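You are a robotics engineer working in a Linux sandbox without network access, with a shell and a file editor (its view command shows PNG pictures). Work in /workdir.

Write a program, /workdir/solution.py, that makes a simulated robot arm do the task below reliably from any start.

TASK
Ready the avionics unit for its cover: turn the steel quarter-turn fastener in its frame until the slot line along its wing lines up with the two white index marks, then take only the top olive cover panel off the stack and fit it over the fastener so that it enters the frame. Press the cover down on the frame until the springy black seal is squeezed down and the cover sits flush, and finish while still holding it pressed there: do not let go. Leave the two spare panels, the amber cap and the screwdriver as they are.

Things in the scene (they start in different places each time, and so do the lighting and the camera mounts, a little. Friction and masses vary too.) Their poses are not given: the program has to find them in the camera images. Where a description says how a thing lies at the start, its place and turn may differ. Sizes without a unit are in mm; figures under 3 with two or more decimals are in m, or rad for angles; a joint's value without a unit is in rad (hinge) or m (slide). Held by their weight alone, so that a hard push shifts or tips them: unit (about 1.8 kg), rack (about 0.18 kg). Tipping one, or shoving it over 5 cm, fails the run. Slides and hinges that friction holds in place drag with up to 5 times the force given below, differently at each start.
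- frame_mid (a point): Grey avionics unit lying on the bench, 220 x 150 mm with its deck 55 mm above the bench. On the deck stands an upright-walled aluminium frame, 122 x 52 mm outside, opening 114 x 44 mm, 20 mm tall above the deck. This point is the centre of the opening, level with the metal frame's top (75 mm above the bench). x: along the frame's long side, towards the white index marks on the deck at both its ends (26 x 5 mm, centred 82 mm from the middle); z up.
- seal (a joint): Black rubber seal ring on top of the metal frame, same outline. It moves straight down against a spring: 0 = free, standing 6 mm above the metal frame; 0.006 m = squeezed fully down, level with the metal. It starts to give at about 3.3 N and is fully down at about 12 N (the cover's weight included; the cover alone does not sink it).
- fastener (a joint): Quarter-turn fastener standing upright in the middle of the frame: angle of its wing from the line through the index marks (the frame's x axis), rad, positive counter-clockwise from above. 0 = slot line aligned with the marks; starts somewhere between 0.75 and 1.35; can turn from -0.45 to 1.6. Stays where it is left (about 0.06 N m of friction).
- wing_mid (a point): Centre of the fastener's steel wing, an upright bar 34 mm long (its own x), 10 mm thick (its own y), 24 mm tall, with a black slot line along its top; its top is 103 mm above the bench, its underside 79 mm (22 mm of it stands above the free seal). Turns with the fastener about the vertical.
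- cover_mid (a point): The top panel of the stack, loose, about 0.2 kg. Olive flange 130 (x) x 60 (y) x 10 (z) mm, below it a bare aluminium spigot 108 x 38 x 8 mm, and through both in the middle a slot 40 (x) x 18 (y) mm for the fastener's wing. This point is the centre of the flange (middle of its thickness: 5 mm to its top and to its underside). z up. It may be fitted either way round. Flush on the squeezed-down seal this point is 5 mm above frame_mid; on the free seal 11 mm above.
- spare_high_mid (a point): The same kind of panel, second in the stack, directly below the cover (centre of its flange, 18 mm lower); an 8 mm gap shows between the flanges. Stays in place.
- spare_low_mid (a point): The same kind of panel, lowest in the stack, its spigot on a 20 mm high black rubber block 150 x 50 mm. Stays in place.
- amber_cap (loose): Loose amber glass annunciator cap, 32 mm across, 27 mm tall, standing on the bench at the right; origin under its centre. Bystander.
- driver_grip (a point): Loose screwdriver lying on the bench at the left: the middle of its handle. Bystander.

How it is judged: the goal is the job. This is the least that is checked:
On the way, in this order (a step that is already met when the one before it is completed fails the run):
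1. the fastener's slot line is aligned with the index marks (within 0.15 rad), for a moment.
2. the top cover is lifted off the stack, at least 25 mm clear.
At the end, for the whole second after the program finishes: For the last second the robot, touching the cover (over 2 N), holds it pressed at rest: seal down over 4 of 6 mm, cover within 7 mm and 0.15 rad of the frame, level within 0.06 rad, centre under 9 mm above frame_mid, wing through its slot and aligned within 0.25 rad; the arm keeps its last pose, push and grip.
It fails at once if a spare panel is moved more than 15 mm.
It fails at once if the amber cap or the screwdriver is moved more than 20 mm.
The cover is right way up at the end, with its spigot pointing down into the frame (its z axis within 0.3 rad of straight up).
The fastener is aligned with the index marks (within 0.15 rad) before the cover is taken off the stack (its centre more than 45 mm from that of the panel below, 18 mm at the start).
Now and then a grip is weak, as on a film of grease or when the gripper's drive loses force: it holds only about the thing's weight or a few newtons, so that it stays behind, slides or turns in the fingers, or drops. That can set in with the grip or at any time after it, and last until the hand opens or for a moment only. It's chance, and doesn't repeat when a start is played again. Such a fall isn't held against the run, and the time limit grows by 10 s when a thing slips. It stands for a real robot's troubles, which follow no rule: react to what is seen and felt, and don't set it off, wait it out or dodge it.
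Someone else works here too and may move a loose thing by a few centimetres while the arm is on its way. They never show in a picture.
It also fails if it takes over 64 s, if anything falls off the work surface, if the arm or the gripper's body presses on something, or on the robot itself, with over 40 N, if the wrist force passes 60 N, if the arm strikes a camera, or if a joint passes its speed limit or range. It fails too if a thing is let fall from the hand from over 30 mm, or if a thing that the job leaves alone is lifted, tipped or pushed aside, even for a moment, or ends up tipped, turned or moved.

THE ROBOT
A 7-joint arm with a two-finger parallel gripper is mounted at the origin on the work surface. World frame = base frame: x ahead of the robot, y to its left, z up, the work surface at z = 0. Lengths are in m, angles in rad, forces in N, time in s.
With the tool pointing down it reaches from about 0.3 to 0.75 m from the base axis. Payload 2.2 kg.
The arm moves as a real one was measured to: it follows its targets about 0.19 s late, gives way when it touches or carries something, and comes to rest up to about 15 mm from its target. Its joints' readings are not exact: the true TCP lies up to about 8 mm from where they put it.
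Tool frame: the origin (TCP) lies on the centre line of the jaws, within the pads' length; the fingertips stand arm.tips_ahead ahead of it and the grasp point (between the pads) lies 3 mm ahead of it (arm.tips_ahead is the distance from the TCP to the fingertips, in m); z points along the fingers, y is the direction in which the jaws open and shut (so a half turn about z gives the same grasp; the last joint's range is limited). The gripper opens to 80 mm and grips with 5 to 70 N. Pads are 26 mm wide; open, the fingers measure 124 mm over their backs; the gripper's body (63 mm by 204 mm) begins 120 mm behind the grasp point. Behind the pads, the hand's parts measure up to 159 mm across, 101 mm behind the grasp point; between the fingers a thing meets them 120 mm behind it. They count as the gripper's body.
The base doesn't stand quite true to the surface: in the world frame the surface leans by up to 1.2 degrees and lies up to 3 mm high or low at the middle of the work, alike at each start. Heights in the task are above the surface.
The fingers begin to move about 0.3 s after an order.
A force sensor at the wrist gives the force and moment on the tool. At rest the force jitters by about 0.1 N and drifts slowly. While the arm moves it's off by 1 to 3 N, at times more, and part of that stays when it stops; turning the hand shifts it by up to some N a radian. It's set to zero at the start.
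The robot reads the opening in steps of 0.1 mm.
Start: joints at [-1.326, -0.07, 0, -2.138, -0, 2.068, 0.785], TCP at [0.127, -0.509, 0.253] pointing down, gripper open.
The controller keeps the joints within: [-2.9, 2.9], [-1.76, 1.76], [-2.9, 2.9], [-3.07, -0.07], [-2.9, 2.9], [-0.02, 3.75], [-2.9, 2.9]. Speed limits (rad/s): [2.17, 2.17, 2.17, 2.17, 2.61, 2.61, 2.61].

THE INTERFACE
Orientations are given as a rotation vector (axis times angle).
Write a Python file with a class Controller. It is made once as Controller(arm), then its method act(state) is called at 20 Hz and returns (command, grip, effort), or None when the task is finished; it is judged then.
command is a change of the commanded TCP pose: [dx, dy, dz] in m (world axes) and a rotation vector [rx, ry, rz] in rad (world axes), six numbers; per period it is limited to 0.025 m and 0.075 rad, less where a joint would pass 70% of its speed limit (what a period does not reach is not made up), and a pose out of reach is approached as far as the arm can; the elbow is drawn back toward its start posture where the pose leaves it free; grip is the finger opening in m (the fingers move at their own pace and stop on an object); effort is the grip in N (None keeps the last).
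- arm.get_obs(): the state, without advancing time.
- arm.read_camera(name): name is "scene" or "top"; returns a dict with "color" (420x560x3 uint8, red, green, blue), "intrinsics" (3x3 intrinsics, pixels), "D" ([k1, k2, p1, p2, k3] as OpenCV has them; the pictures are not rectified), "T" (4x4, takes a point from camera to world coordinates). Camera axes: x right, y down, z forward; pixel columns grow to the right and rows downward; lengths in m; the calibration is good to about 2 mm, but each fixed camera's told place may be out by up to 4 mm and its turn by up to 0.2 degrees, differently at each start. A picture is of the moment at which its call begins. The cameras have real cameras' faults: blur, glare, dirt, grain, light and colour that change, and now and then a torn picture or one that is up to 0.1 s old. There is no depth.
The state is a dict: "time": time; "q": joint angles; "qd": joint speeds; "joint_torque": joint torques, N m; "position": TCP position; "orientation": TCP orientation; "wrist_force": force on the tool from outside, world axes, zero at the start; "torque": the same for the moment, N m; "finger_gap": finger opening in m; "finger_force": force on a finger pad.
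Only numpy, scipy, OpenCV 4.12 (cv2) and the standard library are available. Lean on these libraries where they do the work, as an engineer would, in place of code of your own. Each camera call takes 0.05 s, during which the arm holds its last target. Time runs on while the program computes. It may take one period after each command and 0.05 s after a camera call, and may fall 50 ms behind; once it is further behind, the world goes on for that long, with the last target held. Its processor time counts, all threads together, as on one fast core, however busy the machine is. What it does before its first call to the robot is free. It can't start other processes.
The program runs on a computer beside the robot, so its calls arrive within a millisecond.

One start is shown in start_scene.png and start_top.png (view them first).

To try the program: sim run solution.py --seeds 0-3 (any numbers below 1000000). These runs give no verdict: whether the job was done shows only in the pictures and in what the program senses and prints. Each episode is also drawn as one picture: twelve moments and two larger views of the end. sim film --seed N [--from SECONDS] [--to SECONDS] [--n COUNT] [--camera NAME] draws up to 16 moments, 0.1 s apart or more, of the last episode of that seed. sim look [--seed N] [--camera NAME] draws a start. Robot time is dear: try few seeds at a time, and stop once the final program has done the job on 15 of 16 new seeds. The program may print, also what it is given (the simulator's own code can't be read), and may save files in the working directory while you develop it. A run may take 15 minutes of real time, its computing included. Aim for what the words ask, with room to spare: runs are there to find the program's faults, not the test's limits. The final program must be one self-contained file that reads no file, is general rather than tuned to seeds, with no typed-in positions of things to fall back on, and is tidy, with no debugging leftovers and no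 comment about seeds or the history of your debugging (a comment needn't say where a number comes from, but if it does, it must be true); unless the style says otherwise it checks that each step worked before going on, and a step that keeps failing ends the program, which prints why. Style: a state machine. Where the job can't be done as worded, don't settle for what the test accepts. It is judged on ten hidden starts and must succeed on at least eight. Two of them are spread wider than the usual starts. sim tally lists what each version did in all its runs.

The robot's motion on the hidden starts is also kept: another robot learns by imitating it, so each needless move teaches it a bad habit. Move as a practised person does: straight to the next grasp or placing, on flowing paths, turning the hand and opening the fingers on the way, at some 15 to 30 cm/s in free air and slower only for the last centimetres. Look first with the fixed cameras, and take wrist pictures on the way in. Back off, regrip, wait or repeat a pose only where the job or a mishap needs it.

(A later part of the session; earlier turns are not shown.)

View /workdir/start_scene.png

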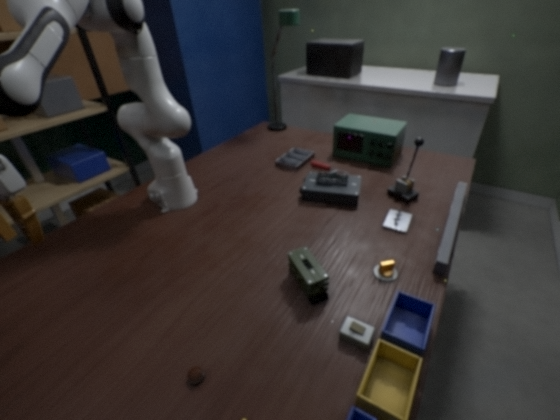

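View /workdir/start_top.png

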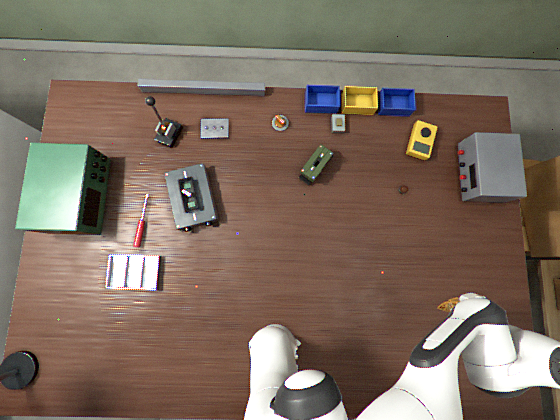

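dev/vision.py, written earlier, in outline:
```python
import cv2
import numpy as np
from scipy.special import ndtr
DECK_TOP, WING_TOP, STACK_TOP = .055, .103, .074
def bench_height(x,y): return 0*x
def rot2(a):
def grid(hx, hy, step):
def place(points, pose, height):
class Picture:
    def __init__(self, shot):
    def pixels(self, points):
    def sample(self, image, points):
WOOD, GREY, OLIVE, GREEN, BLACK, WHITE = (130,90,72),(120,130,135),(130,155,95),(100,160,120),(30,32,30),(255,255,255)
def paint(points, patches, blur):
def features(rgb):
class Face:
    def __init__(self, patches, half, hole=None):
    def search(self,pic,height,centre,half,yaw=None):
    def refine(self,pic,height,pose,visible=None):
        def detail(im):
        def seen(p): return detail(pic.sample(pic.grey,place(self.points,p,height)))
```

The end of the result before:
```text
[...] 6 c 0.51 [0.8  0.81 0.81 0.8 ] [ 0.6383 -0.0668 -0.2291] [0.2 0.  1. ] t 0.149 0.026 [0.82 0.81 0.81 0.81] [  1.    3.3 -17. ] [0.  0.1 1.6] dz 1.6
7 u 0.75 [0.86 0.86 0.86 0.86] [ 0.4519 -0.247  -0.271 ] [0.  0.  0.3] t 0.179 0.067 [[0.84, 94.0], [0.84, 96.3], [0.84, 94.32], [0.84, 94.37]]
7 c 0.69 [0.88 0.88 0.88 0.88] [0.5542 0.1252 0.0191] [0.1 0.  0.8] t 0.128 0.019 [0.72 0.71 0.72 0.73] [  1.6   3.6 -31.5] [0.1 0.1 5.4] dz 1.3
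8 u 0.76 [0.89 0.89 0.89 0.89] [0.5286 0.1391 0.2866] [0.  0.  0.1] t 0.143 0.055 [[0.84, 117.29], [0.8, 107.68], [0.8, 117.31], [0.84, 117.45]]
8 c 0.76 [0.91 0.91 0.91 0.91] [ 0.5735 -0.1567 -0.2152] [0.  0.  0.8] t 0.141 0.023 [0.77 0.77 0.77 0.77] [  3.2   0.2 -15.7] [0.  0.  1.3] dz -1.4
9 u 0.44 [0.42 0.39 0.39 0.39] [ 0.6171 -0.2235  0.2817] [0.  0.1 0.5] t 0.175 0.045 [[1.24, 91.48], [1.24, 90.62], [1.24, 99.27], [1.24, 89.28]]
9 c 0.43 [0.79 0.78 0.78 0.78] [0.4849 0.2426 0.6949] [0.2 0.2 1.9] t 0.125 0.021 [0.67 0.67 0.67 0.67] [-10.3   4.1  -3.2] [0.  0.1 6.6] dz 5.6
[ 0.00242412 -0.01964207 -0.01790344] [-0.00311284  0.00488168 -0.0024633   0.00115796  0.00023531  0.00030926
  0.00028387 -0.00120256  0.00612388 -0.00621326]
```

```bash
cd /workdir; python3 -c "
import pickle,cv2,numpy as np
d=pickle.load(open('dev/g9.pkl','rb'))
cv2.imwrite('dev/z.png',cv2.resize(d['top'][0]['color'][60:330,60:460,::-1],None,fx=3,fy=3,interpolation=cv2.INTER_CUBIC))"
```

View /workdir/dev/z.png

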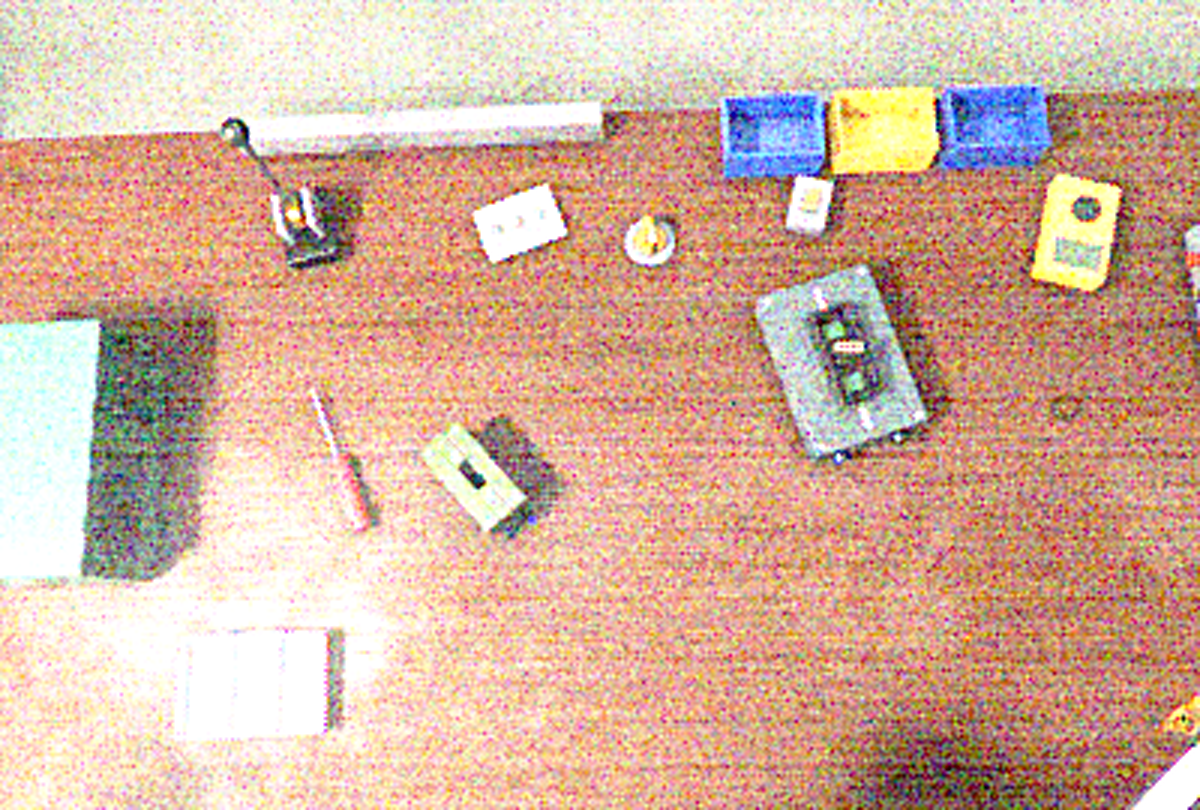

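```bash
cd /workdir; cat > dev/exp1.py <<'E'
import sys;sys.path.insert(0,'/workdir/dev')
from vision import *
import pickle,os
from scipy.spatial.transform import Rotation as R
def down(y): return R.from_euler('z',y)*R.from_rotvec([np.pi,0,0])
def yaw_of(st):
    m=R.from_rotvec(st['orientation']).as_matrix();return np.arctan2(m[1,0],m[0,0])
class Controller:
    def __init__(s,arm):
        s.arm=arm;s.unit=Face(UNIT,(.11,.075),(.067,.036));s.cov=Face(COVER,(.065,.03));s.g=s.run();s.log=[];s.grip=.08;s.tag='';s.pics=[];s.c=None
    def act(s,st):
        s.st=st
        if s.c is None: s.c=np.array([*st['position'],yaw_of(st)])
        try: n=next(s.g)
        except StopIteration:
            k=len([f for f in os.listdir('/workdir/dev') if f.startswith('e') and f.endswith('.pkl')])
            pickle.dump((s.log,s.pics,s.U,s.C),open('/workdir/dev/e%d.pkl'%k,'wb'));return None
        d=n-s.c;s.c=n.copy();s.log.append((s.tag,s.c.copy(),st,yaw_of(st)))
        return np.array([*d[:3],0,0,d[3]]),s.grip,30
    def move(s,g,T):
        a=s.c.copy();n=int(T*20)
        for i in range(1,n+1):
            u=i/n;yield a+(np.array(g)-a)*u*u*(3-2*u)
    def wait(s,T):
        for i in range(int(T*20)): yield s.c
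    def snap(s): s.pics.append((s.tag,s.st,s.arm.read_camera('top'),s.arm.read_camera('scene')))
    def rep(s,m=''): print(s.tag,m,'t%.1f'%s.st['time'],'err',((np.array([*s.st['position'],yaw_of(s.st)])-s.c)*1000).round(1),'pos',s.st['position'].round(4),'F',s.st['wrist_force'].round(1),'tilt',R.from_rotvec(s.st['orientation']).as_matrix()[:2,2].round(3),s.st['finger_gap'])
    def touch(s):
        f0=s.st['wrist_force'][2]
        for i in range(150):
            if s.st['wrist_force'][2]-f0>4: break
            yield s.c-(0,0,.0006,0)
        s.rep('touch')
    def run(s):
        pic=Picture(s.arm.read_camera('top'))
        U=s.U=s.unit.refine(pic,.055,s.unit.search(pic,.055,(.53,0),(.24,.45))[1])[1]
        C=s.C=s.cov.refine(pic,.074,s.cov.search(pic,.074,(.53,0),(.24,.45))[1])[1]
        w=wing_angle(pic,U)[0];print(U,C,w)
        s.grip=0.0;s.tag='go'
        yield from s.move([U[0],U[1],.16,U[2]+w],3.5)
        yield from s.wait(.4);s.rep();yield from s.wait(.8);s.rep();s.snap()
        s.tag='steps'
        for ax in (0,1):
            for d in (.002,.002,.002,-.002,-.002,-.002):
                c=s.c.copy();c[ax]+=d
                yield c;yield from s.wait(.5);s.rep()
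        s.tag='tw'
        c=s.c.copy();c[:2]+=U[:2]-s.st['position'][:2];yield from s.move(c,.3);yield from s.wait(.5)
        yield from s.touch();print('wing top dz',s.st['position'][2]-.022-.103);s.snap()
        yield from s.wait(.5);s.rep()
        for i in range(2):
            yield s.c-(0,0,.003,0);yield from s.wait(.5);s.rep()
        s.tag='go2'
        yield from s.move([*s.c[:2],.18,s.c[3]],.6)
        t=C[:2]+rot2(C[2])@(.04,0)
        yield from s.move([*t,.18,C[2]],2);yield from s.move([*t,.125,C[2]],.6);yield from s.wait(.6);s.rep()
        yield from s.touch();print('cover top dz',s.st['position'][2]-.022-.074)
        yield from s.move(s.c+(0,0,.03,0),.5);s.grip=.08;yield from s.move([*C[:2],s.c[2],C[2]],1.5);s.snap()
E
sim run dev/exp1.py --seeds 0-1; ls pics
```

```text
seed 0: ran (27.76 s, 0.21 s of it while the program computed)
  peaks (forces smoothed over 0.04 s; joint_speed as a share of its limit): {'wrist_N': 9.88, 'joint_speed': 0.32}
  printed:
    [ 0.52264931  0.24755833 -0.48811045] [ 0.44783184 -0.19603963 -0.22820819] 0.8000000000000013
    go  t4.2 err [-2.1 -0.1 -2.7 -2.8] pos [0.5205 0.2474 0.1573] F [-7.2 -5.4 -0.1] tilt [0.004 0.016] 0.00048
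    go  t5.0 err [ 1.1 -2.9 -4.6 -3. ] pos [0.5238 0.2447 0.1554] F [-7.4 -4.8 -0.3] tilt [ 0.011 -0.003] 0.00048
    steps  t5.6 err [ 2.2 -4.8 -4.3 -5.1] pos [0.5268 0.2427 0.1557] F [-7.2 -4.8 -0.1] tilt [ 0.018 -0.013] 0.00048
    steps  t6.2 err [ 1.9 -5.1 -3.7 -8.6] pos [0.5286 0.2424 0.1563] F [-7.2 -4.7 -0.4] tilt [ 0.019 -0.014] 0.00048
    steps  t6.7 err [ 1.4 -5.5 -2.9 -8.6] pos [0.53   0.242  0.1571] F [-7.4 -4.7 -0.3] tilt [ 0.02  -0.015] 0.00048
    steps  t7.3 err [ 2.7 -4.6 -3.5 -8.4] pos [0.5293 0.243  0.1565] F [-7.5 -4.7 -0.3] tilt [ 0.018 -0.015] 0.00048
    steps  t7.8 err [ 4.1 -3.8 -3.9 -8.4] pos [0.5288 0.2437 0.1561] F [-6.7 -4.7 -0.5] tilt [ 0.018 -0.015] 0.00048
    steps  t8.4 err [ 5.7 -3.1 -4.2 -8.3] pos [0.5283 0.2445 0.1558] F [-7.  -5.1 -0. ] tilt [ 0.017 -0.015] 0.00048
    steps  t8.9 err [ 4.8 -3.4 -4.4 -7.3] pos [0.5275 0.2461 0.1556] F [-7.2 -5.2 -0.1] tilt [ 0.017 -0.015] 0.00048
    steps  t9.5 err [ 4.  -3.9 -4.5 -6.6] pos [0.5267 0.2477 0.1555] F [-7.2 -5.1  0.1] tilt [ 0.016 -0.015] 0.00048
    steps  t10.0 err [ 3.2 -4.4 -4.6 -5.6] pos [0.5259 0.2492 0.1554] F [-7.2 -5.4  0. ] tilt [ 0.016 -0.015] 0.00048
    steps  t10.6 err [ 4.1 -4.3 -4.7 -8.6] pos [0.5268 0.2473 0.1553] F [-7.3 -4.9  0.1] tilt [ 0.016 -0.016] 0.00048
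    steps  t11.1 err [ 4.9 -4.  -4.7 -8.6] pos [0.5275 0.2456 0.1553] F [-7.4 -4.9 -0.4] tilt [ 0.016 -0.016] 0.00048
    steps  t11.7 err [ 5.6 -3.6 -4.8 -8.6] pos [0.5283 0.2439 0.1552] F [-7.3 -4.9 -0.1] tilt [ 0.016 -0.016] 0.00048
    tw touch t16.2 err [ 1.9 -5.   8.6 -1.8] pos [0.519  0.2462 0.1242] F [-8.4 -5.1  4.1] tilt [-0.003 -0.023] 0.00048
    wing top dz -0.0008131002780204372
    tw  t16.8 err [ 2.  -5.   8.5 -2. ] pos [0.519  0.2462 0.1241] F [-8.7 -5.3  5.1] tilt [-0.003 -0.023] 0.00048
    tw  t17.3 err [ 2.  -5.  11.3 -2.1] pos [0.519  0.2462 0.1239] F [-9.4 -6.1  7.3] tilt [-0.002 -0.023] 0.00048
    tw  t17.9 err [ 2.  -5.  14.1 -2.2] pos [0.519  0.2462 0.1237] F [-10.   -6.4   8.9] tilt [-0.002 -0.023] 0.00048
    go2  t21.7 err [-2.3 -2.1 -2.2 -6.3] pos [ 0.4845 -0.2072  0.1228] F [-6.  -1.5 -0.3] tilt [-0.023 -0.015] 0.00048
    go2 touch t24.4 err [-0.1 -0.9  8.5 -6.8] pos [ 0.4867 -0.2059  0.1011] F [-7.  -1.8  3.9] tilt [-0.014 -0.005] 0.00048
    cover top dz 0.005086155915065907
seed 1: ran (29.64 s, 0.19 s of it while the program computed)
  peaks (forces smoothed over 0.04 s; joint_speed as a share of its limit): {'wrist_N': 9.58, 'joint_speed': 0.7}
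  printed:
    [ 0.58260248 -0.20105937  0.45497502] [ 0.43802731  0.31351834 -0.14028787] 0.9200000000000014
    go  t4.1 err [ -1.    3.9  -1.9 -19.9] pos [ 0.5816 -0.1971  0.1581] F [-3.   7.7  0.1] tilt [0.014 0.01 ] 0.00048
    go  t4.9 err [ -1.3   0.2  -2.7 -13.2] pos [ 0.5813 -0.2009  0.1573] F [-2.9  7.4  0.3] tilt [ 0.008 -0.007] 0.00048
    steps  t5.6 err [ -2.1  -1.5  -1.8 -10.4] pos [ 0.5825 -0.2025  0.1582] F [-3.2  7.6  0.1] tilt [ 0.007 -0.017] 0.00048
    steps  t6.1 err [-2.2 -2.4 -1.9 -9.1] pos [ 0.5844 -0.2034  0.1581] F [-3.6  7.5  0.1] tilt [ 0.008 -0.021] 0.00048
    steps  t6.7 err [-2.1 -2.4 -1.9 -9.1] pos [ 0.5865 -0.2035  0.1581] F [-3.2  7.6  0.3] tilt [ 0.008 -0.021] 0.00048
    steps  t7.2 err [-0.5 -3.1 -2.2 -9.1] pos [ 0.5861 -0.2041  0.1578] F [-2.9  7.4 -0.1] tilt [ 0.007 -0.021] 0.00048
    steps  t7.8 err [ 1.2 -3.6 -2.4 -9. ] pos [ 0.5858 -0.2047  0.1576] F [-3.2  7.3  0.2] tilt [ 0.007 -0.02 ] 0.00048
    steps  t8.3 err [ 3.  -4.2 -2.5 -9. ] pos [ 0.5856 -0.2053  0.1575] F [-2.7  7.3  0.4] tilt [ 0.006 -0.02 ] 0.00048
    steps  t8.9 err [ 3.6 -4.1 -2.6 -7.3] pos [ 0.5862 -0.2032  0.1574] F [-3.2  7.2  0.2] tilt [ 0.006 -0.02 ] 0.00048
    steps  t9.4 err [ 4.2 -4.3 -2.7 -6.1] pos [ 0.5868 -0.2014  0.1573] F [-3.4  7.5  0.2] tilt [ 0.006 -0.02 ] 0.00048
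    steps  t10.0 err [ 4.8 -4.6 -2.7 -4.5] pos [ 0.5874 -0.1996  0.1573] F [-3.8  7.2 -0.1] tilt [ 0.006 -0.019] 0.00048
    steps  t10.5 err [ 4.  -4.7 -2.8 -8.8] pos [ 0.5866 -0.2018  0.1572] F [-3.1  7.3  0. ] tilt [ 0.006 -0.02 ] 0.00048
    steps  t11.1 err [ 3.4 -4.5 -2.8 -9. ] pos [ 0.586  -0.2036  0.1572] F [-2.8  7.3  0. ] tilt [ 0.006 -0.02 ] 0.00048
    steps  t11.6 err [ 2.8 -4.3 -2.8 -9. ] pos [ 0.5854 -0.2053  0.1572] F [-2.7  7.2  0.1] tilt [ 0.006 -0.02 ] 0.00048
    tw touch t17.5 err [-5.2 -1.9  9.9 -5.5] pos [ 0.5746 -0.1987  0.1087] F [-6.   8.3  4.7] tilt [-0.022 -0.009] 0.00048
    wing top dz -0.016283042709044473
    tw  t18.1 err [-5.9 -1.7  8.6 -5.7] pos [ 0.5739 -0.1985  0.1074] F [-6.3  8.3  4.8] tilt [-0.023 -0.009] 0.00048
    tw  t18.7 err [-6.1 -1.7 11.  -5.6] pos [ 0.5738 -0.1985  0.1068] F [-6.9  8.5  7. ] tilt [-0.023 -0.009] 0.00048
    tw  t19.2 err [-6.1 -1.7 13.7 -5.6] pos [ 0.5737 -0.1985  0.1065] F [-7.6  8.6  8.8] tilt [-0.023 -0.009] 0.00048
    go2  t23.0 err [-1.9 -2.1 -2.9 10. ] pos [0.4758 0.3059 0.1221] F [1.6 4.9 0.2] tilt [-0.025  0.004] 0.00048
    go2 touch t26.2 err [ 1.3 -4.6  8.4 11.8] pos [0.4789 0.3034 0.095 ] F [0.6 4.1 4.2] tilt [-0.009 -0.014] 0.00048
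    cover top dz -0.0010092175088605854
seed 0 drawn, picture: /workdir/pics/film_12_0.png
seed 1 drawn, picture: /workdir/pics/film_12_1.png
2 run
film_12_0.png
film_12_1.png
look_1.png
```

View /workdir/pics/film_12_1.png

```bash
cd /workdir; cat > dev/v3.py <<'E'
import sys;sys.path.insert(0,'dev')
from vision import *
import pickle
rows=[]
for k in (0,1):
    log,pics,U,C=pickle.load(open(f'dev/e{k}.pkl','rb'))
    r=[]
    for tag,st,t,s in pics:
      for c in(t,s):
        u,v=Picture(c).pixels(st['position']).astype(int)
        im=np.pad(c['color'],((99,99),(99,99),(0,0)))[v+99-55:v+99+45,u+99-45:u+99+45,::-1]
        r.append(cv2.resize(im,None,fx=4,fy=4,interpolation=cv2.INTER_CUBIC))
    rows.append(np.hstack(r[2:]))
cv2.imwrite('dev/z.png',np.vstack(rows))
import matplotlib;matplotlib.use('Agg');import matplotlib.pyplot as P
f,A=P.subplots(4,1,figsize=(15,12))
for k in (0,1):
    log,pics,U,C=pickle.load(open(f'dev/e{k}.pkl','rb'))
    t=np.array([l[2]['time'] for l in log]);c=np.array([l[1] for l in log]);p=np.array([[*l[2]['position'],l[3]] for l in log])
    cd=np.array([np.interp(t-.19,t,c[:,i]) for i in range(4)]).T
    A[2*k].plot(t,(p-cd)*1000);A[2*k].set_ylim(-25,25);A[2*k].grid()
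    A[2*k+1].plot(t,[l[2]['wrist_force'] for l in log]);A[2*k+1].grid()
P.tight_layout();P.savefig('dev/plot.png')
E
python3 dev/v3.py
```

View /workdir/dev/z.png

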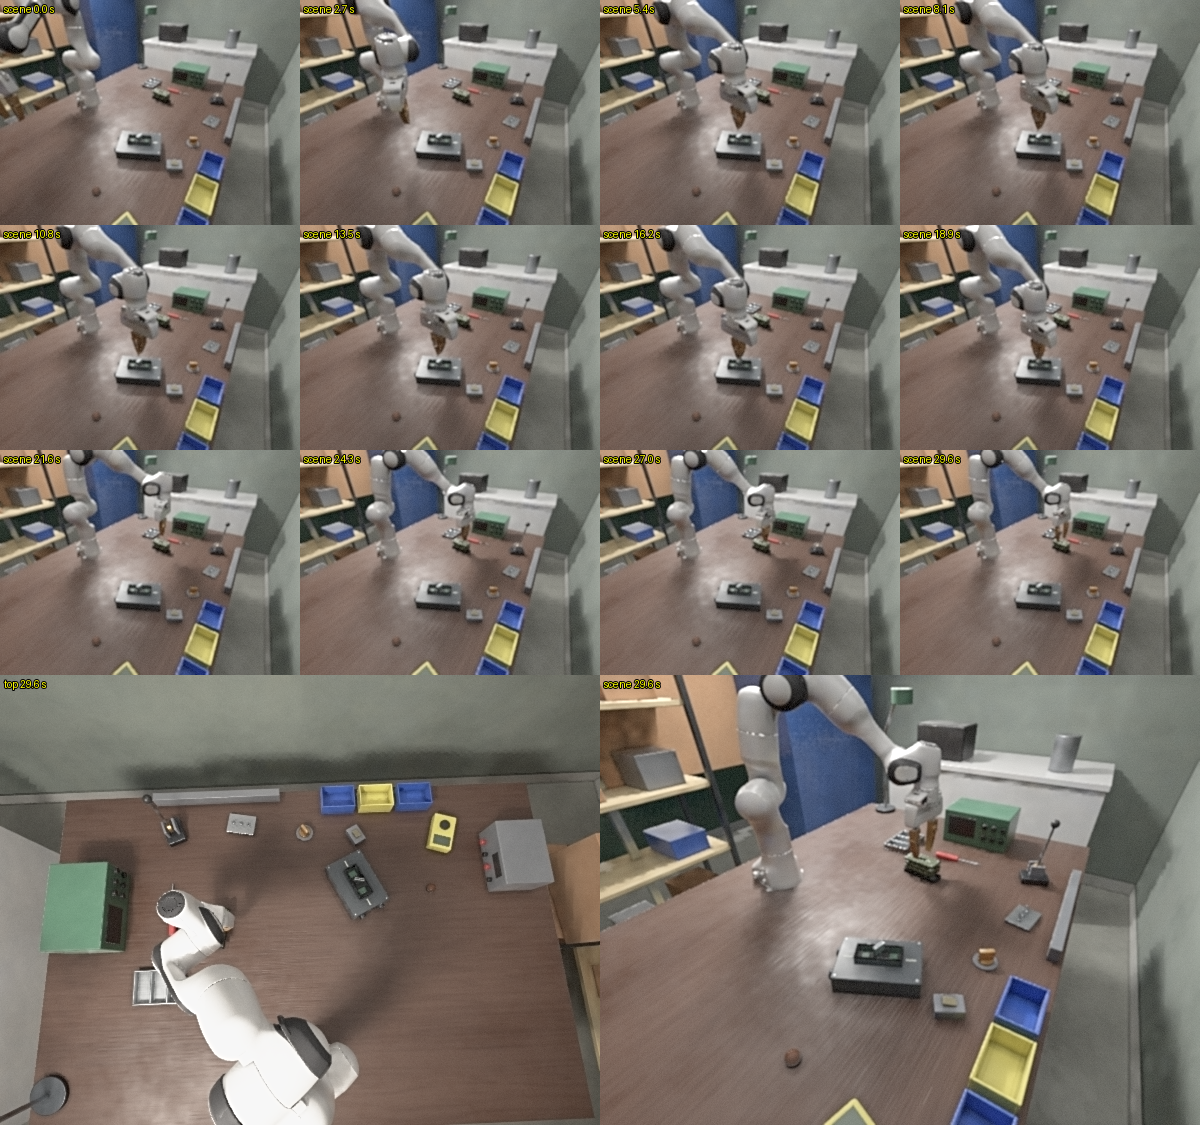

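```text
Traceback (most recent call last):
  File "/workdir/dev/v3.py", line 15, in <module>
    import matplotlib;matplotlib.use('Agg');import matplotlib.pyplot as P
    ^^^^^^^^^^^^^^^^^
ModuleNotFoundError: No module named 'matplotlib'
```

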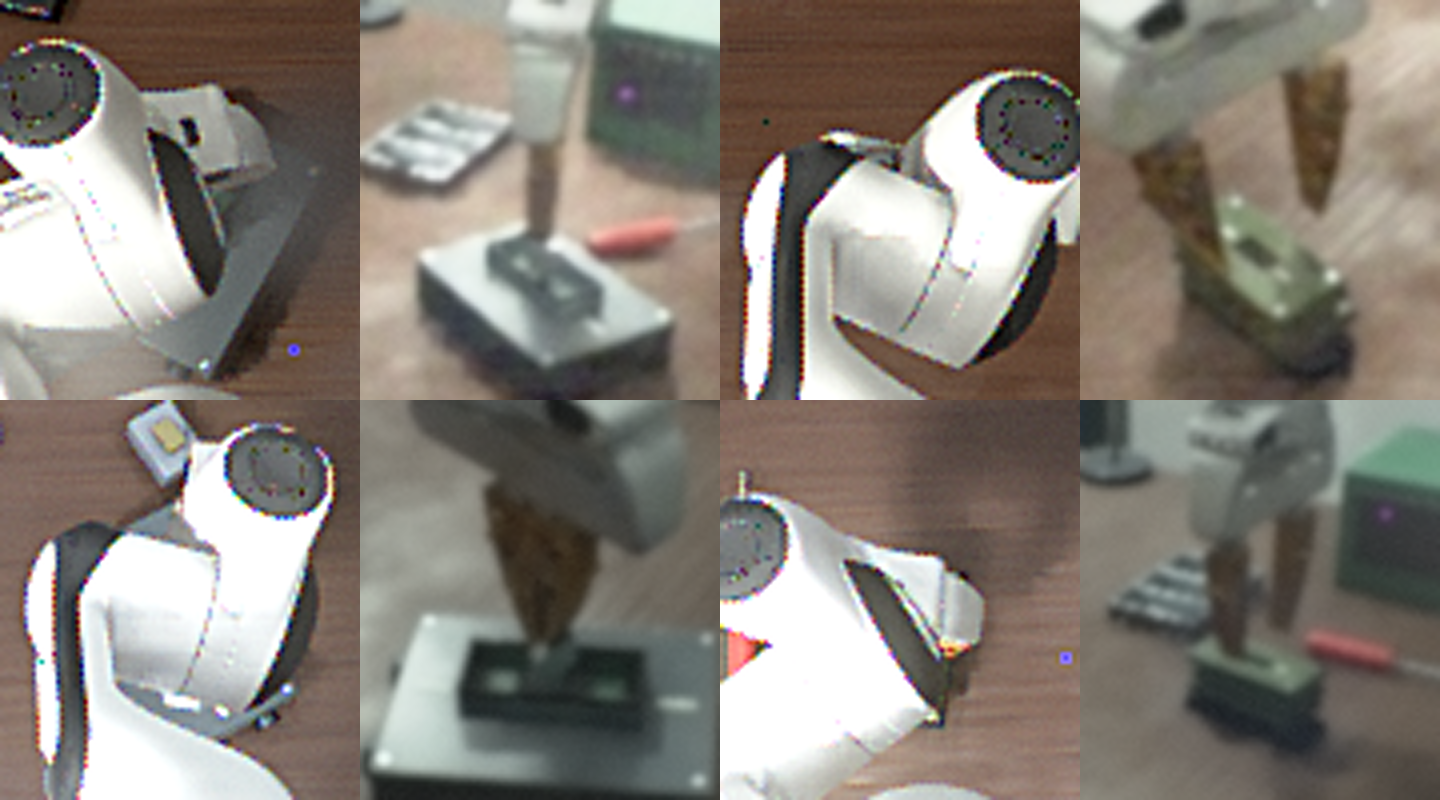

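```bash
cd /workdir; cat > dev/plot.py <<'E'
import cv2,numpy as np
COL=[(0,0,220),(0,160,0),(220,0,0),(0,140,220),(160,0,160),(120,120,0)]
def plot(t,panels,fn='dev/plot.png',marks=(),W=1500,H=210):
    out=[]
    for name,Y,lo,hi in panels:
        im=np.full((H,W,3),255,np.uint8);Y=np.array(Y,float).reshape(len(t),-1)
        X=lambda v:40+(np.array(v)-t[0])/(t[-1]-t[0])*(W-45);V=lambda v:H-5-(np.clip(v,lo,hi)-lo)/(hi-lo)*(H-15)
        for v in np.linspace(lo,hi,9):
            cv2.line(im,(40,int(V(v))),(W,int(V(v))),(220,)*3);cv2.putText(im,'%.3g'%v,(0,int(V(v))+3),0,.35,(0,0,0))
        for s in range(int(t[0])+1,int(t[-1])+1):
            cv2.line(im,(int(X(s)),0),(int(X(s)),H),(220,)*3);cv2.putText(im,str(s),(int(X(s)),H-2),0,.35,(0,0,0))
        for s,m in marks:
            if t[0]<=s<=t[-1]:
                cv2.line(im,(int(X(s)),0),(int(X(s)),H),(90,)*3)
                if not out: cv2.putText(im,m[:9],(int(X(s)),28),0,.35,(0,0,0))
        for i in range(Y.shape[1]): cv2.polylines(im,[np.int32(np.c_[X(t),V(Y[:,i])])],False,COL[i],1,cv2.LINE_AA)
        cv2.putText(im,name,(50,14),0,.5,(0,0,0));out.append(im)
    cv2.imwrite(fn,np.vstack(out))
E
cat > dev/exp2.py <<'E'
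import sys;sys.path.insert(0,'/workdir/dev')
import numpy as np,pickle
from plot import plot
from scipy.spatial.transform import Rotation as R
def down(y): return R.from_euler('z',y)*R.from_rotvec([np.pi,0,0])
def pose(st):
    m=R.from_rotvec(st['orientation']).as_matrix();return np.array([*st['position'],m[1,2],-m[0,2],np.arctan2(m[1,0],m[0,0])])
class Controller:
    def __init__(s,arm):
        s.arm=arm;s.g=s.run();s.log=[];s.c=None;s.bias=np.zeros(6);s.k=(0,0);s.marks=[];s.ef=np.zeros(6)
    def act(s,st):
        s.st=st;p=pose(st)
        if s.c is None: s.c=p*[1,1,1,0,0,1];s.cmd=s.c.copy();s.H=[s.c]*5
        try: n=next(s.g)
        except StopIteration:
            t=np.array([l[0] for l in s.log]);E=np.array([l[1] for l in s.log])*1000;B=np.array([l[2] for l in s.log])*1000
            pickle.dump(s.log,open('/workdir/dev/x2.pkl','wb'))
            plot(t,[('err',E[:,:3],-8,8),('rot',E[:,3:],-30,30),('bias',B[:,:3],-16,16),('F',[l[3]['wrist_force'] for l in s.log],-8,8),('qd',[l[3]['qd'][:6] for l in s.log],-.1,.1)],'/workdir/dev/plot.png',s.marks);return None
        e=s.H[-4]*.8+s.H[-3]*.2-p;s.H.append(n);s.c=n
        s.bias+=s.k[1]*.05*e
        cmd=n+s.bias+s.k[0]*e
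        d=cmd-s.cmd
        Rm=lambda v:R.from_rotvec([v[3],v[4],0])*down(v[5])
        d[3:]=(Rm(cmd)*Rm(s.cmd).inv()).as_rotvec();s.cmd=cmd
        s.log.append((st['time'],e,s.bias.copy(),st,cmd,p))
        return d,.08,30
    def move(s,g,T):
        a=s.c.copy();n=int(T*20);g=np.array([*g[:3],0,0,g[3]])
        for i in range(1,n+1):
            u=i/n;yield a+(g-a)*u*u*(3-2*u)
    def wait(s,T):
        for i in range(int(T*20)): yield s.c
    def run(s):
        s.k=(0,2)
        yield from s.move([.5,-.2,.25,0],2.2)
        for k,sg in zip([(0,2.5),(.5,3.5),(1,5),(.6,6)],(1,-1,1,-1)):
            s.k=k;s.marks.append((s.st['time'],str(k)))
            yield from s.move([.5,sg*.15,.22,0],1.5);yield from s.move([.5,sg*.15,.16,0],.7);yield from s.wait(1)
            yield from s.move([.504,sg*.15,.16,0],.1);yield from s.wait(1)
s=0
E
sed -i 's/m\[1,2\],-m\[0,2\]/m[1,2],-m[0,2]/' dev/exp2.py; sim run dev/exp2.py --seeds 2
```

View /workdir/dev/plot.png

```text
seed 2: ran (20.7 s)
  peaks (forces smoothed over 0.04 s; joint_speed as a share of its limit): {'wrist_N': 3.09, 'joint_speed': 0.32}
seed 2 drawn, picture: /workdir/pics/film_13_2.png
1 run
```

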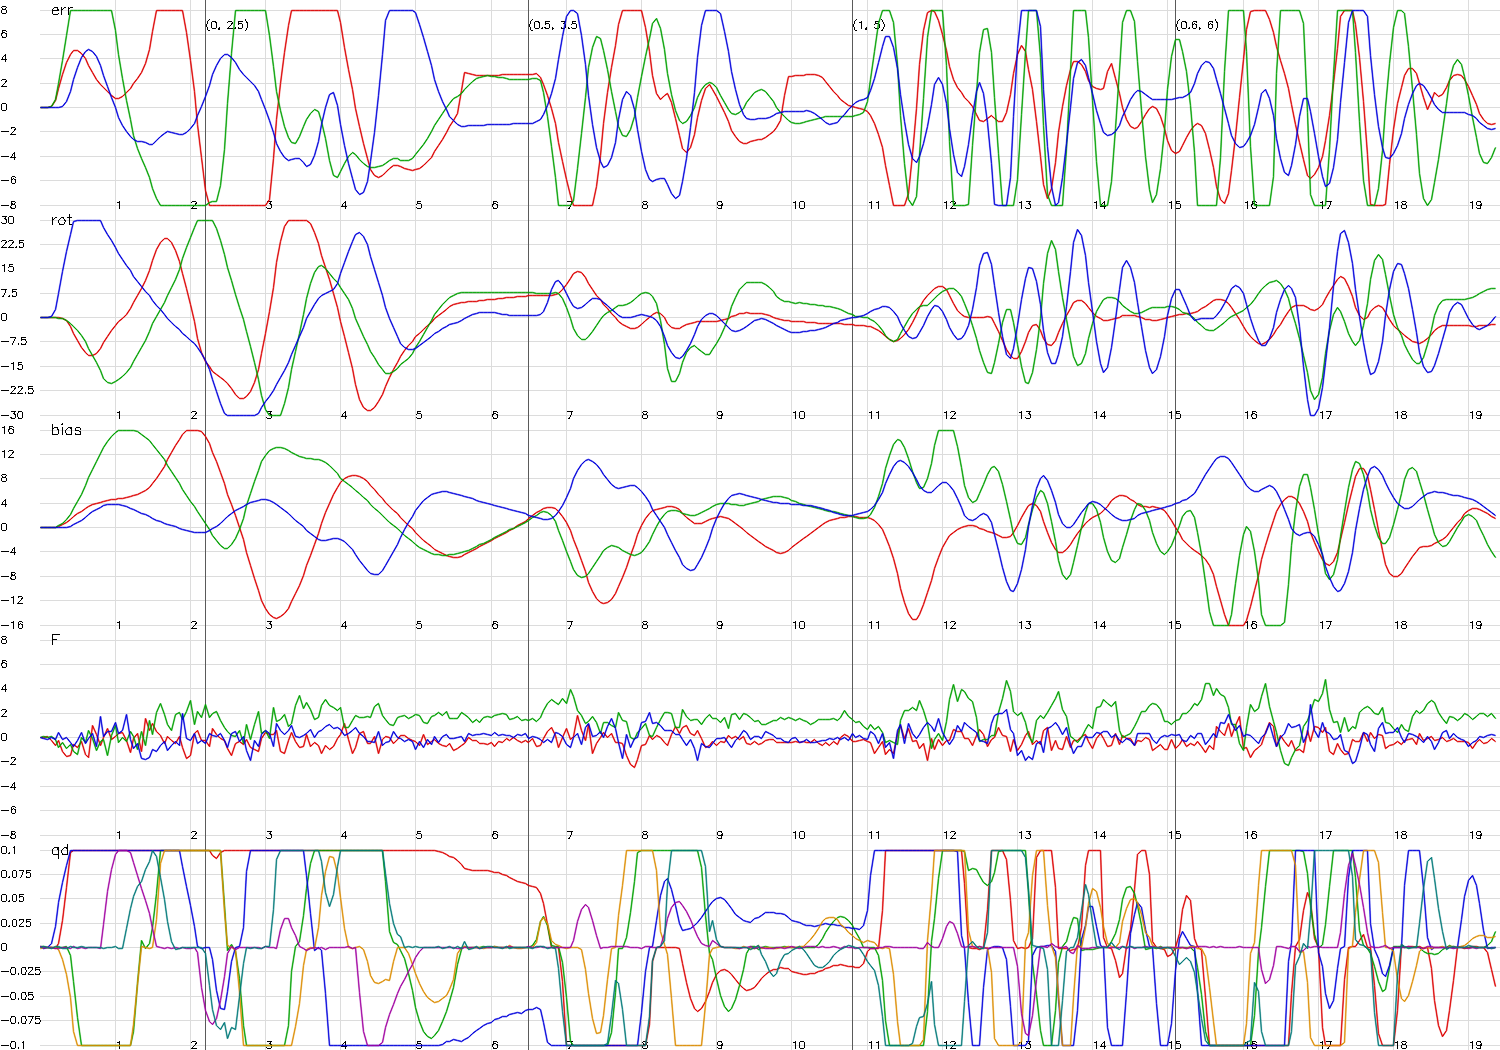

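```bash
cd /workdir; cat > dev/kin.py <<'E'
import numpy as np
from scipy.spatial.transform import Rotation as R
DH=[(0,.333,0),(0,0,-1),(0,.316,1),(.0825,0,1),(-.0825,.384,-1),(0,0,1),(.088,0,1)]
def frames(q):
    T=np.eye(4);F=[]
    for (a,d,al),t in zip(DH,q):
        ca,sa=1-abs(al),al;c,s=np.cos(t),np.sin(t)
        T=T@np.array([[c,-s,0,a],[s*ca,c*ca,-sa,-d*sa],[s*sa,c*sa,ca,d*ca],[0,0,0,1]]);F.append(T)
    return np.array(F)
def jac(q,L):
    F=frames(q);p=F[6,:3,3]+L*F[6,:3,2];z=F[:,:3,2]
    return np.vstack([np.cross(z,p-F[:,:3,3]).T,z.T]),p,F[6,:3,:3]@R.from_euler('z',-np.pi/4).as_matrix()
E
cat > dev/id1.py <<'E'
import sys;sys.path.insert(0,'dev')
from kin import *;import pickle
from plot import plot
log=pickle.load(open('dev/x2.pkl','rb'))
for l in log[::80]:
    st=l[3];F=frames(st['q'])[6];print(F[:3,:3].T@(st['position']-F[:3,3]),(R.from_matrix(jac(st['q'],0)[2]).inv()*R.from_rotvec(st['orientation'])).as_rotvec())
log=pickle.load(open('dev/e0.pkl','rb'))[0]
t=np.array([l[2]['time'] for l in log]);g=lambda k:np.array([l[2][k] for l in log])
print(np.diff(t)[:30])
plot(t,[('q',g('q')[:,[0,2,4]],-1.4,1),('qd',g('qd')[:,[0,2,4,6]],-.2,.2),('qd',g('qd')[:,[1,3,5]],-.2,.2),('tau',g('joint_torque')[:,[0,4,6]],-4,4),('F',g('wrist_force'),-10,10),('M',g('torque'),-2,2)])
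E
python3 dev/id1.py
```

View /workdir/dev/plot.png

```text
[-5.01127749e-16 -3.55918104e-16  2.90300000e-01] [ 1.80326201e-15 -6.82979611e-17  3.98163397e-04]
[-5.34132472e-16 -3.11109013e-16  2.90300000e-01] [ 1.69830785e-15 -2.51912682e-16  3.98163397e-04]
[-4.03668251e-16 -4.59616444e-16  2.90300000e-01] [2.05628367e-15 4.60046255e-16 3.98163397e-04]
[-4.46568337e-16 -4.09209653e-16  2.90300000e-01] [ 1.57479943e-15 -1.99879448e-16  3.98163397e-04]
[-5.36583033e-16 -3.80375958e-16  2.90300000e-01] [ 1.46344933e-15 -2.09228998e-16  3.98163397e-04]
[0.3083 0.05   0.05   0.05   0.05   0.05   0.05   0.05   0.05   0.05
 0.05   0.05   0.05   0.05   0.05   0.05   0.05   0.05   0.05   0.05
 0.05   0.05   0.05   0.05   0.05   0.05   0.05   0.05   0.05   0.05  ]
```

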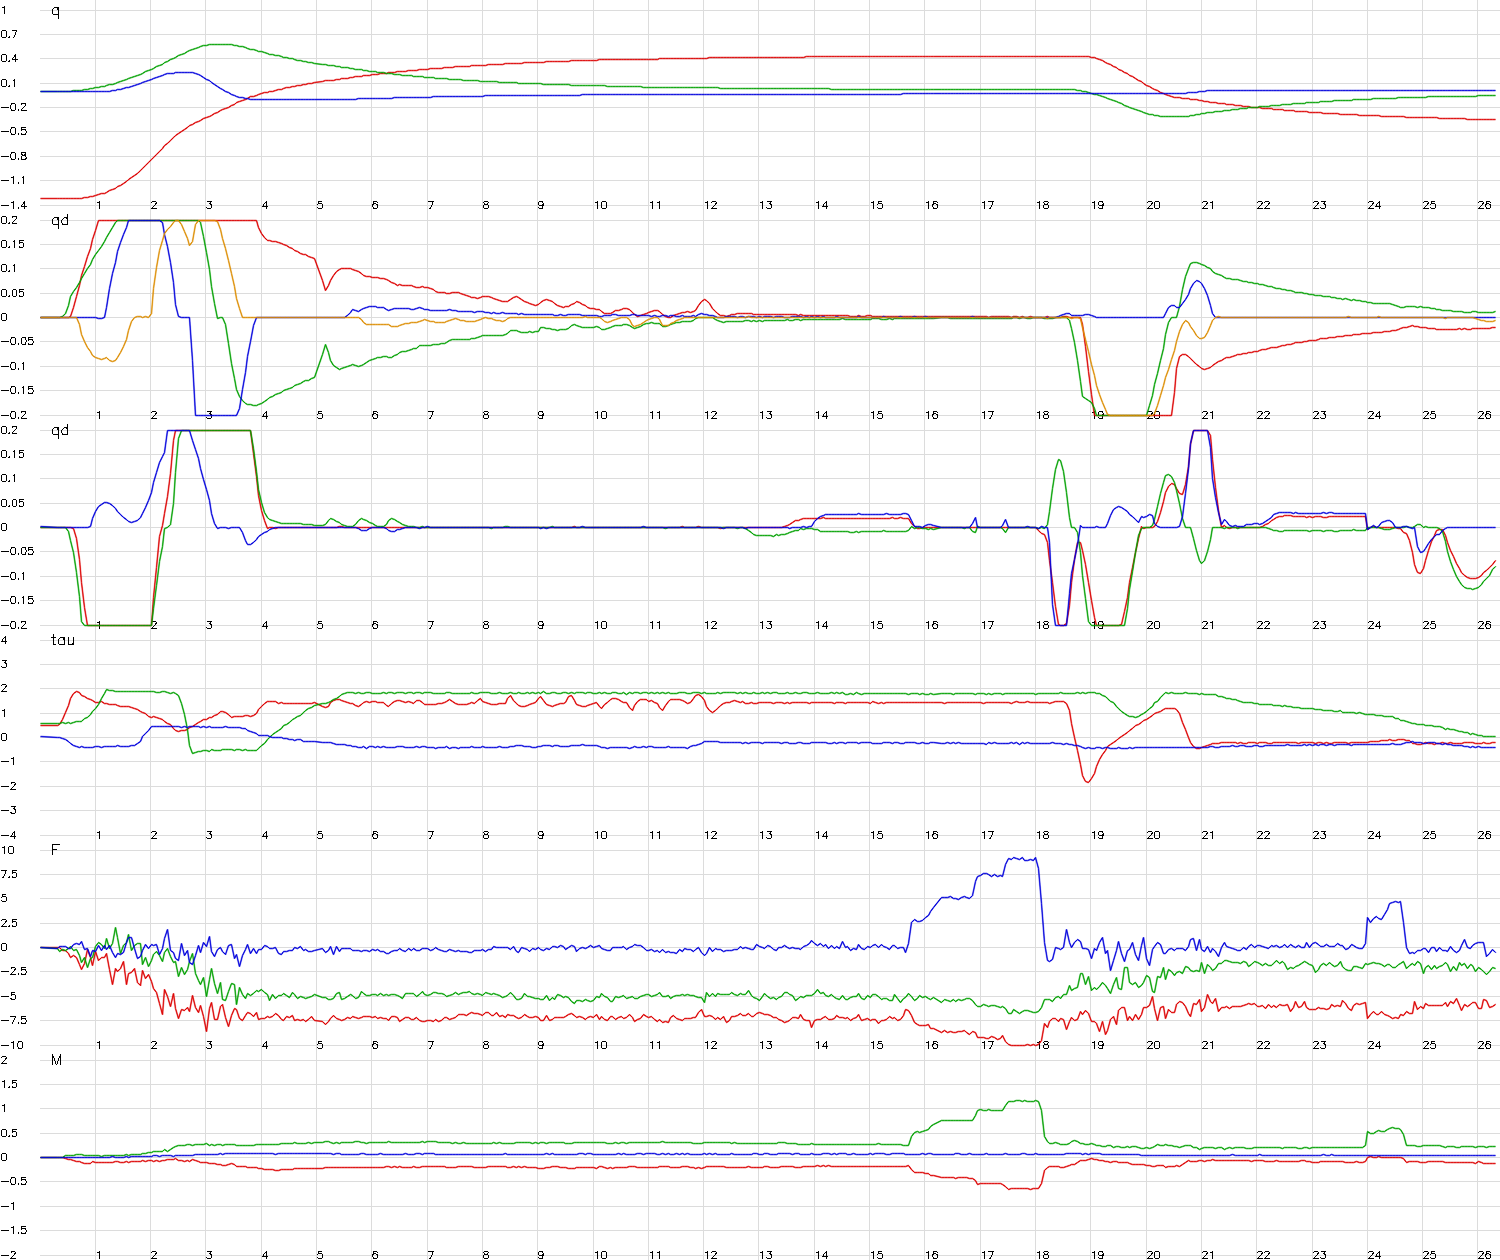

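```bash
cd /workdir; cat > dev/id2.py <<'E'
import sys;sys.path.insert(0,'dev')
from kin import *;import pickle
from plot import plot
from scipy.optimize import least_squares
np.set_printoptions(precision=3,suppress=True,linewidth=160)
def down(y): return R.from_euler('z',y)*R.from_rotvec([np.pi,0,0])
runs=[]
log=pickle.load(open('dev/x2.pkl','rb'));runs.append([(l[3],l[4]) for l in log])
log=pickle.load(open('dev/e0.pkl','rb'))[0];runs.append([(l[2],np.array([*l[1][:3],0,0,l[1][3]])) for l in log])
D=[]
for r in runs:
    for i in range(4,len(r)-1):
        st=r[i][0];q=st['q'];J=jac(q,.2903)[0];F=frames(q)
        E=[]
        for k in (1,2,3):
            c=r[i-k][1];E.append([*(c[:3]-st['position']),*(R.from_rotvec([c[3],c[4],0])*down(c[5])*R.from_rotvec(st['orientation']).inv()).as_rotvec()])
        G=np.zeros((7,28))
        for l in range(7):
            for j in range(l+1):
                z=F[j,:3,2];G[j,4*l]=np.cross(z,F[l,:3,3]-F[j,:3,3])[2]
                for a in range(3): G[j,4*l+1+a]=np.cross(z,F[l,:3,a])[2]
        qdd=(r[i+1][0]['qd']-r[i-1][0]['qd'])/.1
        if abs(st['wrist_force'][2])>2.4 : continue
        D.append((J,np.array(E),G,st['joint_torque'],st['qd'],qdd,jac(q,.107)[0],q))
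J,E,G,tau,qd,qdd,Jf,q=map(np.array,zip(*D))
U,S,V=np.linalg.svd(G.reshape(-1,28),full_matrices=False);B=V[S>1e-3];G=G@B.T;ng=len(B)
g0=np.linalg.lstsq(G.reshape(-1,ng),tau.ravel())[0]
def un(p): return p[:7],p[7:14],p[14:18],p[18:20],p[20:27],p[27],p[28:]
def res(p):
    Kq,Dq,x,w,b,L,g=un(p);Jc=J+(Jf-J)*L
    K=np.diag(Kq)+np.einsum('nai,a,naj->nij',Jc,np.repeat(x[:2],3),Jc);Dm=np.diag(Dq)+np.einsum('nai,a,naj->nij',Jc,np.repeat(x[2:],3),Jc)
    t=tau-G@g-b+np.einsum('nij,nj->ni',Dm,qd)
    e=np.einsum('nai,ni->na',J,np.linalg.solve(K,t[...,None])[...,0])
    return ((e-(E[:,0]*(1-w.sum())+E[:,1]*w[0]+E[:,2]*w[1]))*[1000,1000,1000,300,300,300]).ravel()
p0=np.r_[40,30,50,25,35,25,10,4,6,5,5,3,2,1,750,15,37,2,.3,0,np.zeros(7),1,g0]
r=least_squares(res,p0,loss='soft_l1',x_scale='jac',max_nfev=60)
for a in un(r.x)[:6]:print(a)
print(r.fun.reshape(-1,6).std(0),np.median(abs(r.fun.reshape(-1,6)),0))
g=un(r.x)[6];T=tau-G@g
for j in range(7):
    m=abs(qd[:,j])>.01
    A=np.c_[np.sign(qd[m,j]),np.ones(m.sum()),qd[m,j],qdd[m]];c=np.linalg.lstsq(A,T[m,j])[0];print(j,c,(A@c-T[m,j]).std())
E
python3 dev/id2.py
```

```text
[45.791 34.113 90.587 24.091 35.012 24.036  9.9  ]
[5.866 8.773 8.917 5.747 3.058 1.857 1.13 ]
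[408.11   15.264  33.537   1.926]
[0.07  0.734]
[  0.087 -10.404   1.085   9.879  -0.435   3.515   0.009]
1.0070800461911378
[0.603 0.707 0.505 0.312 0.252 0.252] [0.261 0.198 0.202 0.15  0.144 0.164]
0 [ 0.868  0.59  -1.216  1.323 -0.126  0.979  0.081 -0.139  0.058  0.184] 0.2040540470492896
1 [  1.115 -11.586   0.096   0.059   2.053  -0.062  -0.973   0.255  -0.146  -0.043] 0.16804633977480157
2 [ 0.608  0.39  -1.046  0.955 -0.039  1.37   0.008 -0.427  0.002  0.153] 0.21420851892507733
3 [ 0.985  9.944 -0.043 -0.063 -0.948  0.013  1.165 -0.003  0.168 -0.027] 0.17000521381540976
4 [ 1.225 -0.307 -0.318  0.005 -0.018  0.025  0.031  0.051  0.002 -0.005] 0.03467619000776392
5 [ 0.605  3.554  0.037 -0.002 -0.126 -0.01   0.161 -0.015  0.085 -0.013] 0.04200857067312905
6 [ 0.4    0.005  0.008  0.002 -0.003 -0.018  0.002 -0.001 -0.002  0.045] 0.024305800406002165
```

```bash
cd /workdir; cat > dev/model.py <<'E'
import sys;sys.path.insert(0,'/workdir/dev')
from kin import *
MS=[4.97,.647,3.229,3.588,1.226,1.667,1.6]
COM=np.array([(0.0039,0.0021,-0.0476),(-0.003,-0.0287,0.0035),(0.0275,0.0393,-0.0665),(-0.0532,0.1044,0.0275),(-0.012,0.041,-0.0384),(0.0601,-0.0141,-0.0105),(0.005,0,0.11)])
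IN=[.01,.02,.03,.025,.02,.004,.005]
def mass(q):
    F=frames(q);M=np.diag([.1,.1,.1,.1,.03,.03,.04])
    for l in range(7):
        c=F[l,:3,3]+F[l,:3,:3]@COM[l];z=F[:l+1,:3,2];Jv=np.cross(z,c-F[:l+1,:3,3])
        M[:l+1,:l+1]+=MS[l]*Jv@Jv.T+IN[l]*z@z.T
    return M
Q0=np.array([-1.326,-.07,0,-2.138,0,2.068,.785])
class Sim:
    def __init__(s,f=(.87,1.1,.65,1.,1.22,.6,.4),bias=(.5,0,.2,0,.2,0,0),kn=.03,delay=.075):
        s.q=Q0.copy();s.v=np.zeros(7);s.qc=Q0.copy();s.f=np.array(f);s.b=np.array(bias);s.kn=kn;s.H=[(-1,Q0.copy()),(0,Q0.copy())];s.t=0;s.delay=delay
        _,s.p,s.R=jac(Q0,.2903);s.fr=np.zeros(7)
    def state(s):
        J,p,Rm=jac(s.q,.2903);return dict(time=s.t,q=s.q.copy(),qd=s.v.copy(),position=p,orientation=R.from_matrix(Rm).as_rotvec(),wrist_force=np.zeros(3))
    def step(s,d):
        s.p=s.p+d[:3];s.R=R.from_rotvec(d[3:]).as_matrix()@s.R
        for it in range(3):
            J,p,Rm=jac(s.qc,.2903);P=np.linalg.pinv(J)
            s.qc=s.qc+P@np.r_[s.p-p,R.from_matrix(s.R@Rm.T).as_rotvec()]
            if it==0: s.qc-=s.kn*(np.eye(7)-P@J)[2]*s.qc[2]
        s.H=s.H[-8:]+[(s.t+.05,s.qc.copy())]
        T=np.array([h[0] for h in s.H]);Q=np.array([h[1] for h in s.H])
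        J=jac(s.q,.107)[0];K=np.diag([40,30,50,25,35,25,10.])+J.T*np.repeat([400,15],3)@J;D=np.diag([4,6,5,5,3,2,1.])+J.T*np.repeat([37,2],3)@J
        M=mass(s.q);h=.01;A=np.linalg.inv(M+h*D)
        for i in range(5):
            s.t+=h;qd=np.array([np.interp(s.t-s.delay,T,Q[:,j]) for j in range(7)])
            v=A@(M@s.v+h*(K@(qd-s.q)-s.b+s.fr))
            for it in range(12):
                for j in range(7):
                    n=min(max(s.fr[j]-v[j]/A[j,j]/h,-s.f[j]),s.f[j]);v=v+A[:,j]*(h*(n-s.fr[j]));s.fr[j]=n
            s.v=v;s.q=s.q+h*v
if __name__=='__main__':
    import pickle
    log=pickle.load(open('dev/x2.pkl','rb'))
    def down(y): return R.from_euler('z',y)*R.from_rotvec([np.pi,0,0])
    Rm=lambda v:R.from_rotvec([v[3],v[4],0])*down(v[5])
    for kw in [{},dict(kn=.02),dict(kn=.04),dict(delay=.05),dict(delay=.1),dict(bias=np.zeros(7)),dict(bias=(.5,0,.4,0,.6,0,0)),dict(bias=(.5,0,0,0,0,0,0))]:
        s=Sim(**kw);prev=log[0][4];E=[];Eq=[]
        for l in log:
            st=s.state();E.append(st['position']-l[3]['position']);Eq.append(st['q']-l[3]['q'])
            s.step(np.r_[l[4][:3]-prev[:3],(Rm(l[4])*Rm(prev).inv()).as_rotvec()]);prev=l[4]
        print(kw,(np.std(E,0)*1000).round(1),(np.mean(E,0)*1000).round(1),(np.std(Eq,0)*1000).round(1))
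E
OMP_NUM_THREADS=1 python3 dev/model.py
```

```text
{} [1.4 1.  0.9] [-2.4 -1.3  3.2] [20.5  5.5 20.6  4.2  3.1  2.9  5.1]
{'kn': 0.02} [1.4 1.3 0.9] [-2.3 -1.4  3.2] [57.6  6.1 57.6  4.1  9.   2.9  7.7]
{'kn': 0.04} [1.4 1.  0.9] [-2.3 -1.3  3.2] [10.5  5.3  9.7  4.2  1.5  2.9  4.7]
{'delay': 0.05} [2.3 4.6 2.1] [-1.9 -0.9  3.1] [21.4  8.1 19.1  6.6  3.3  5.9 11.3]
{'delay': 0.1} [2.  3.1 1. ] [-2.8 -1.8  3.3] [20.6  4.6 22.6  4.2  3.   2.   4.5]
{'bias': array([0., 0., 0., 0., 0., 0., 0.])} [1.3 0.9 0.9] [-2.2  0.6  3.2] [20.4  5.5 20.5  4.2  3.1  2.9  5. ]
{'bias': (0.5, 0, 0.4, 0, 0.6, 0, 0)} [1.7 1.2 0.9] [-2.4 -2.9  3.2] [20.4  5.5 20.6  4.2  3.7  2.9  5.2]
{'bias': (0.5, 0, 0, 0, 0, 0, 0)} [1.3 0.9 0.9] [-2.3 -0.4  3.2] [20.5  5.5 20.6  4.2  3.2  2.9  5. ]
```

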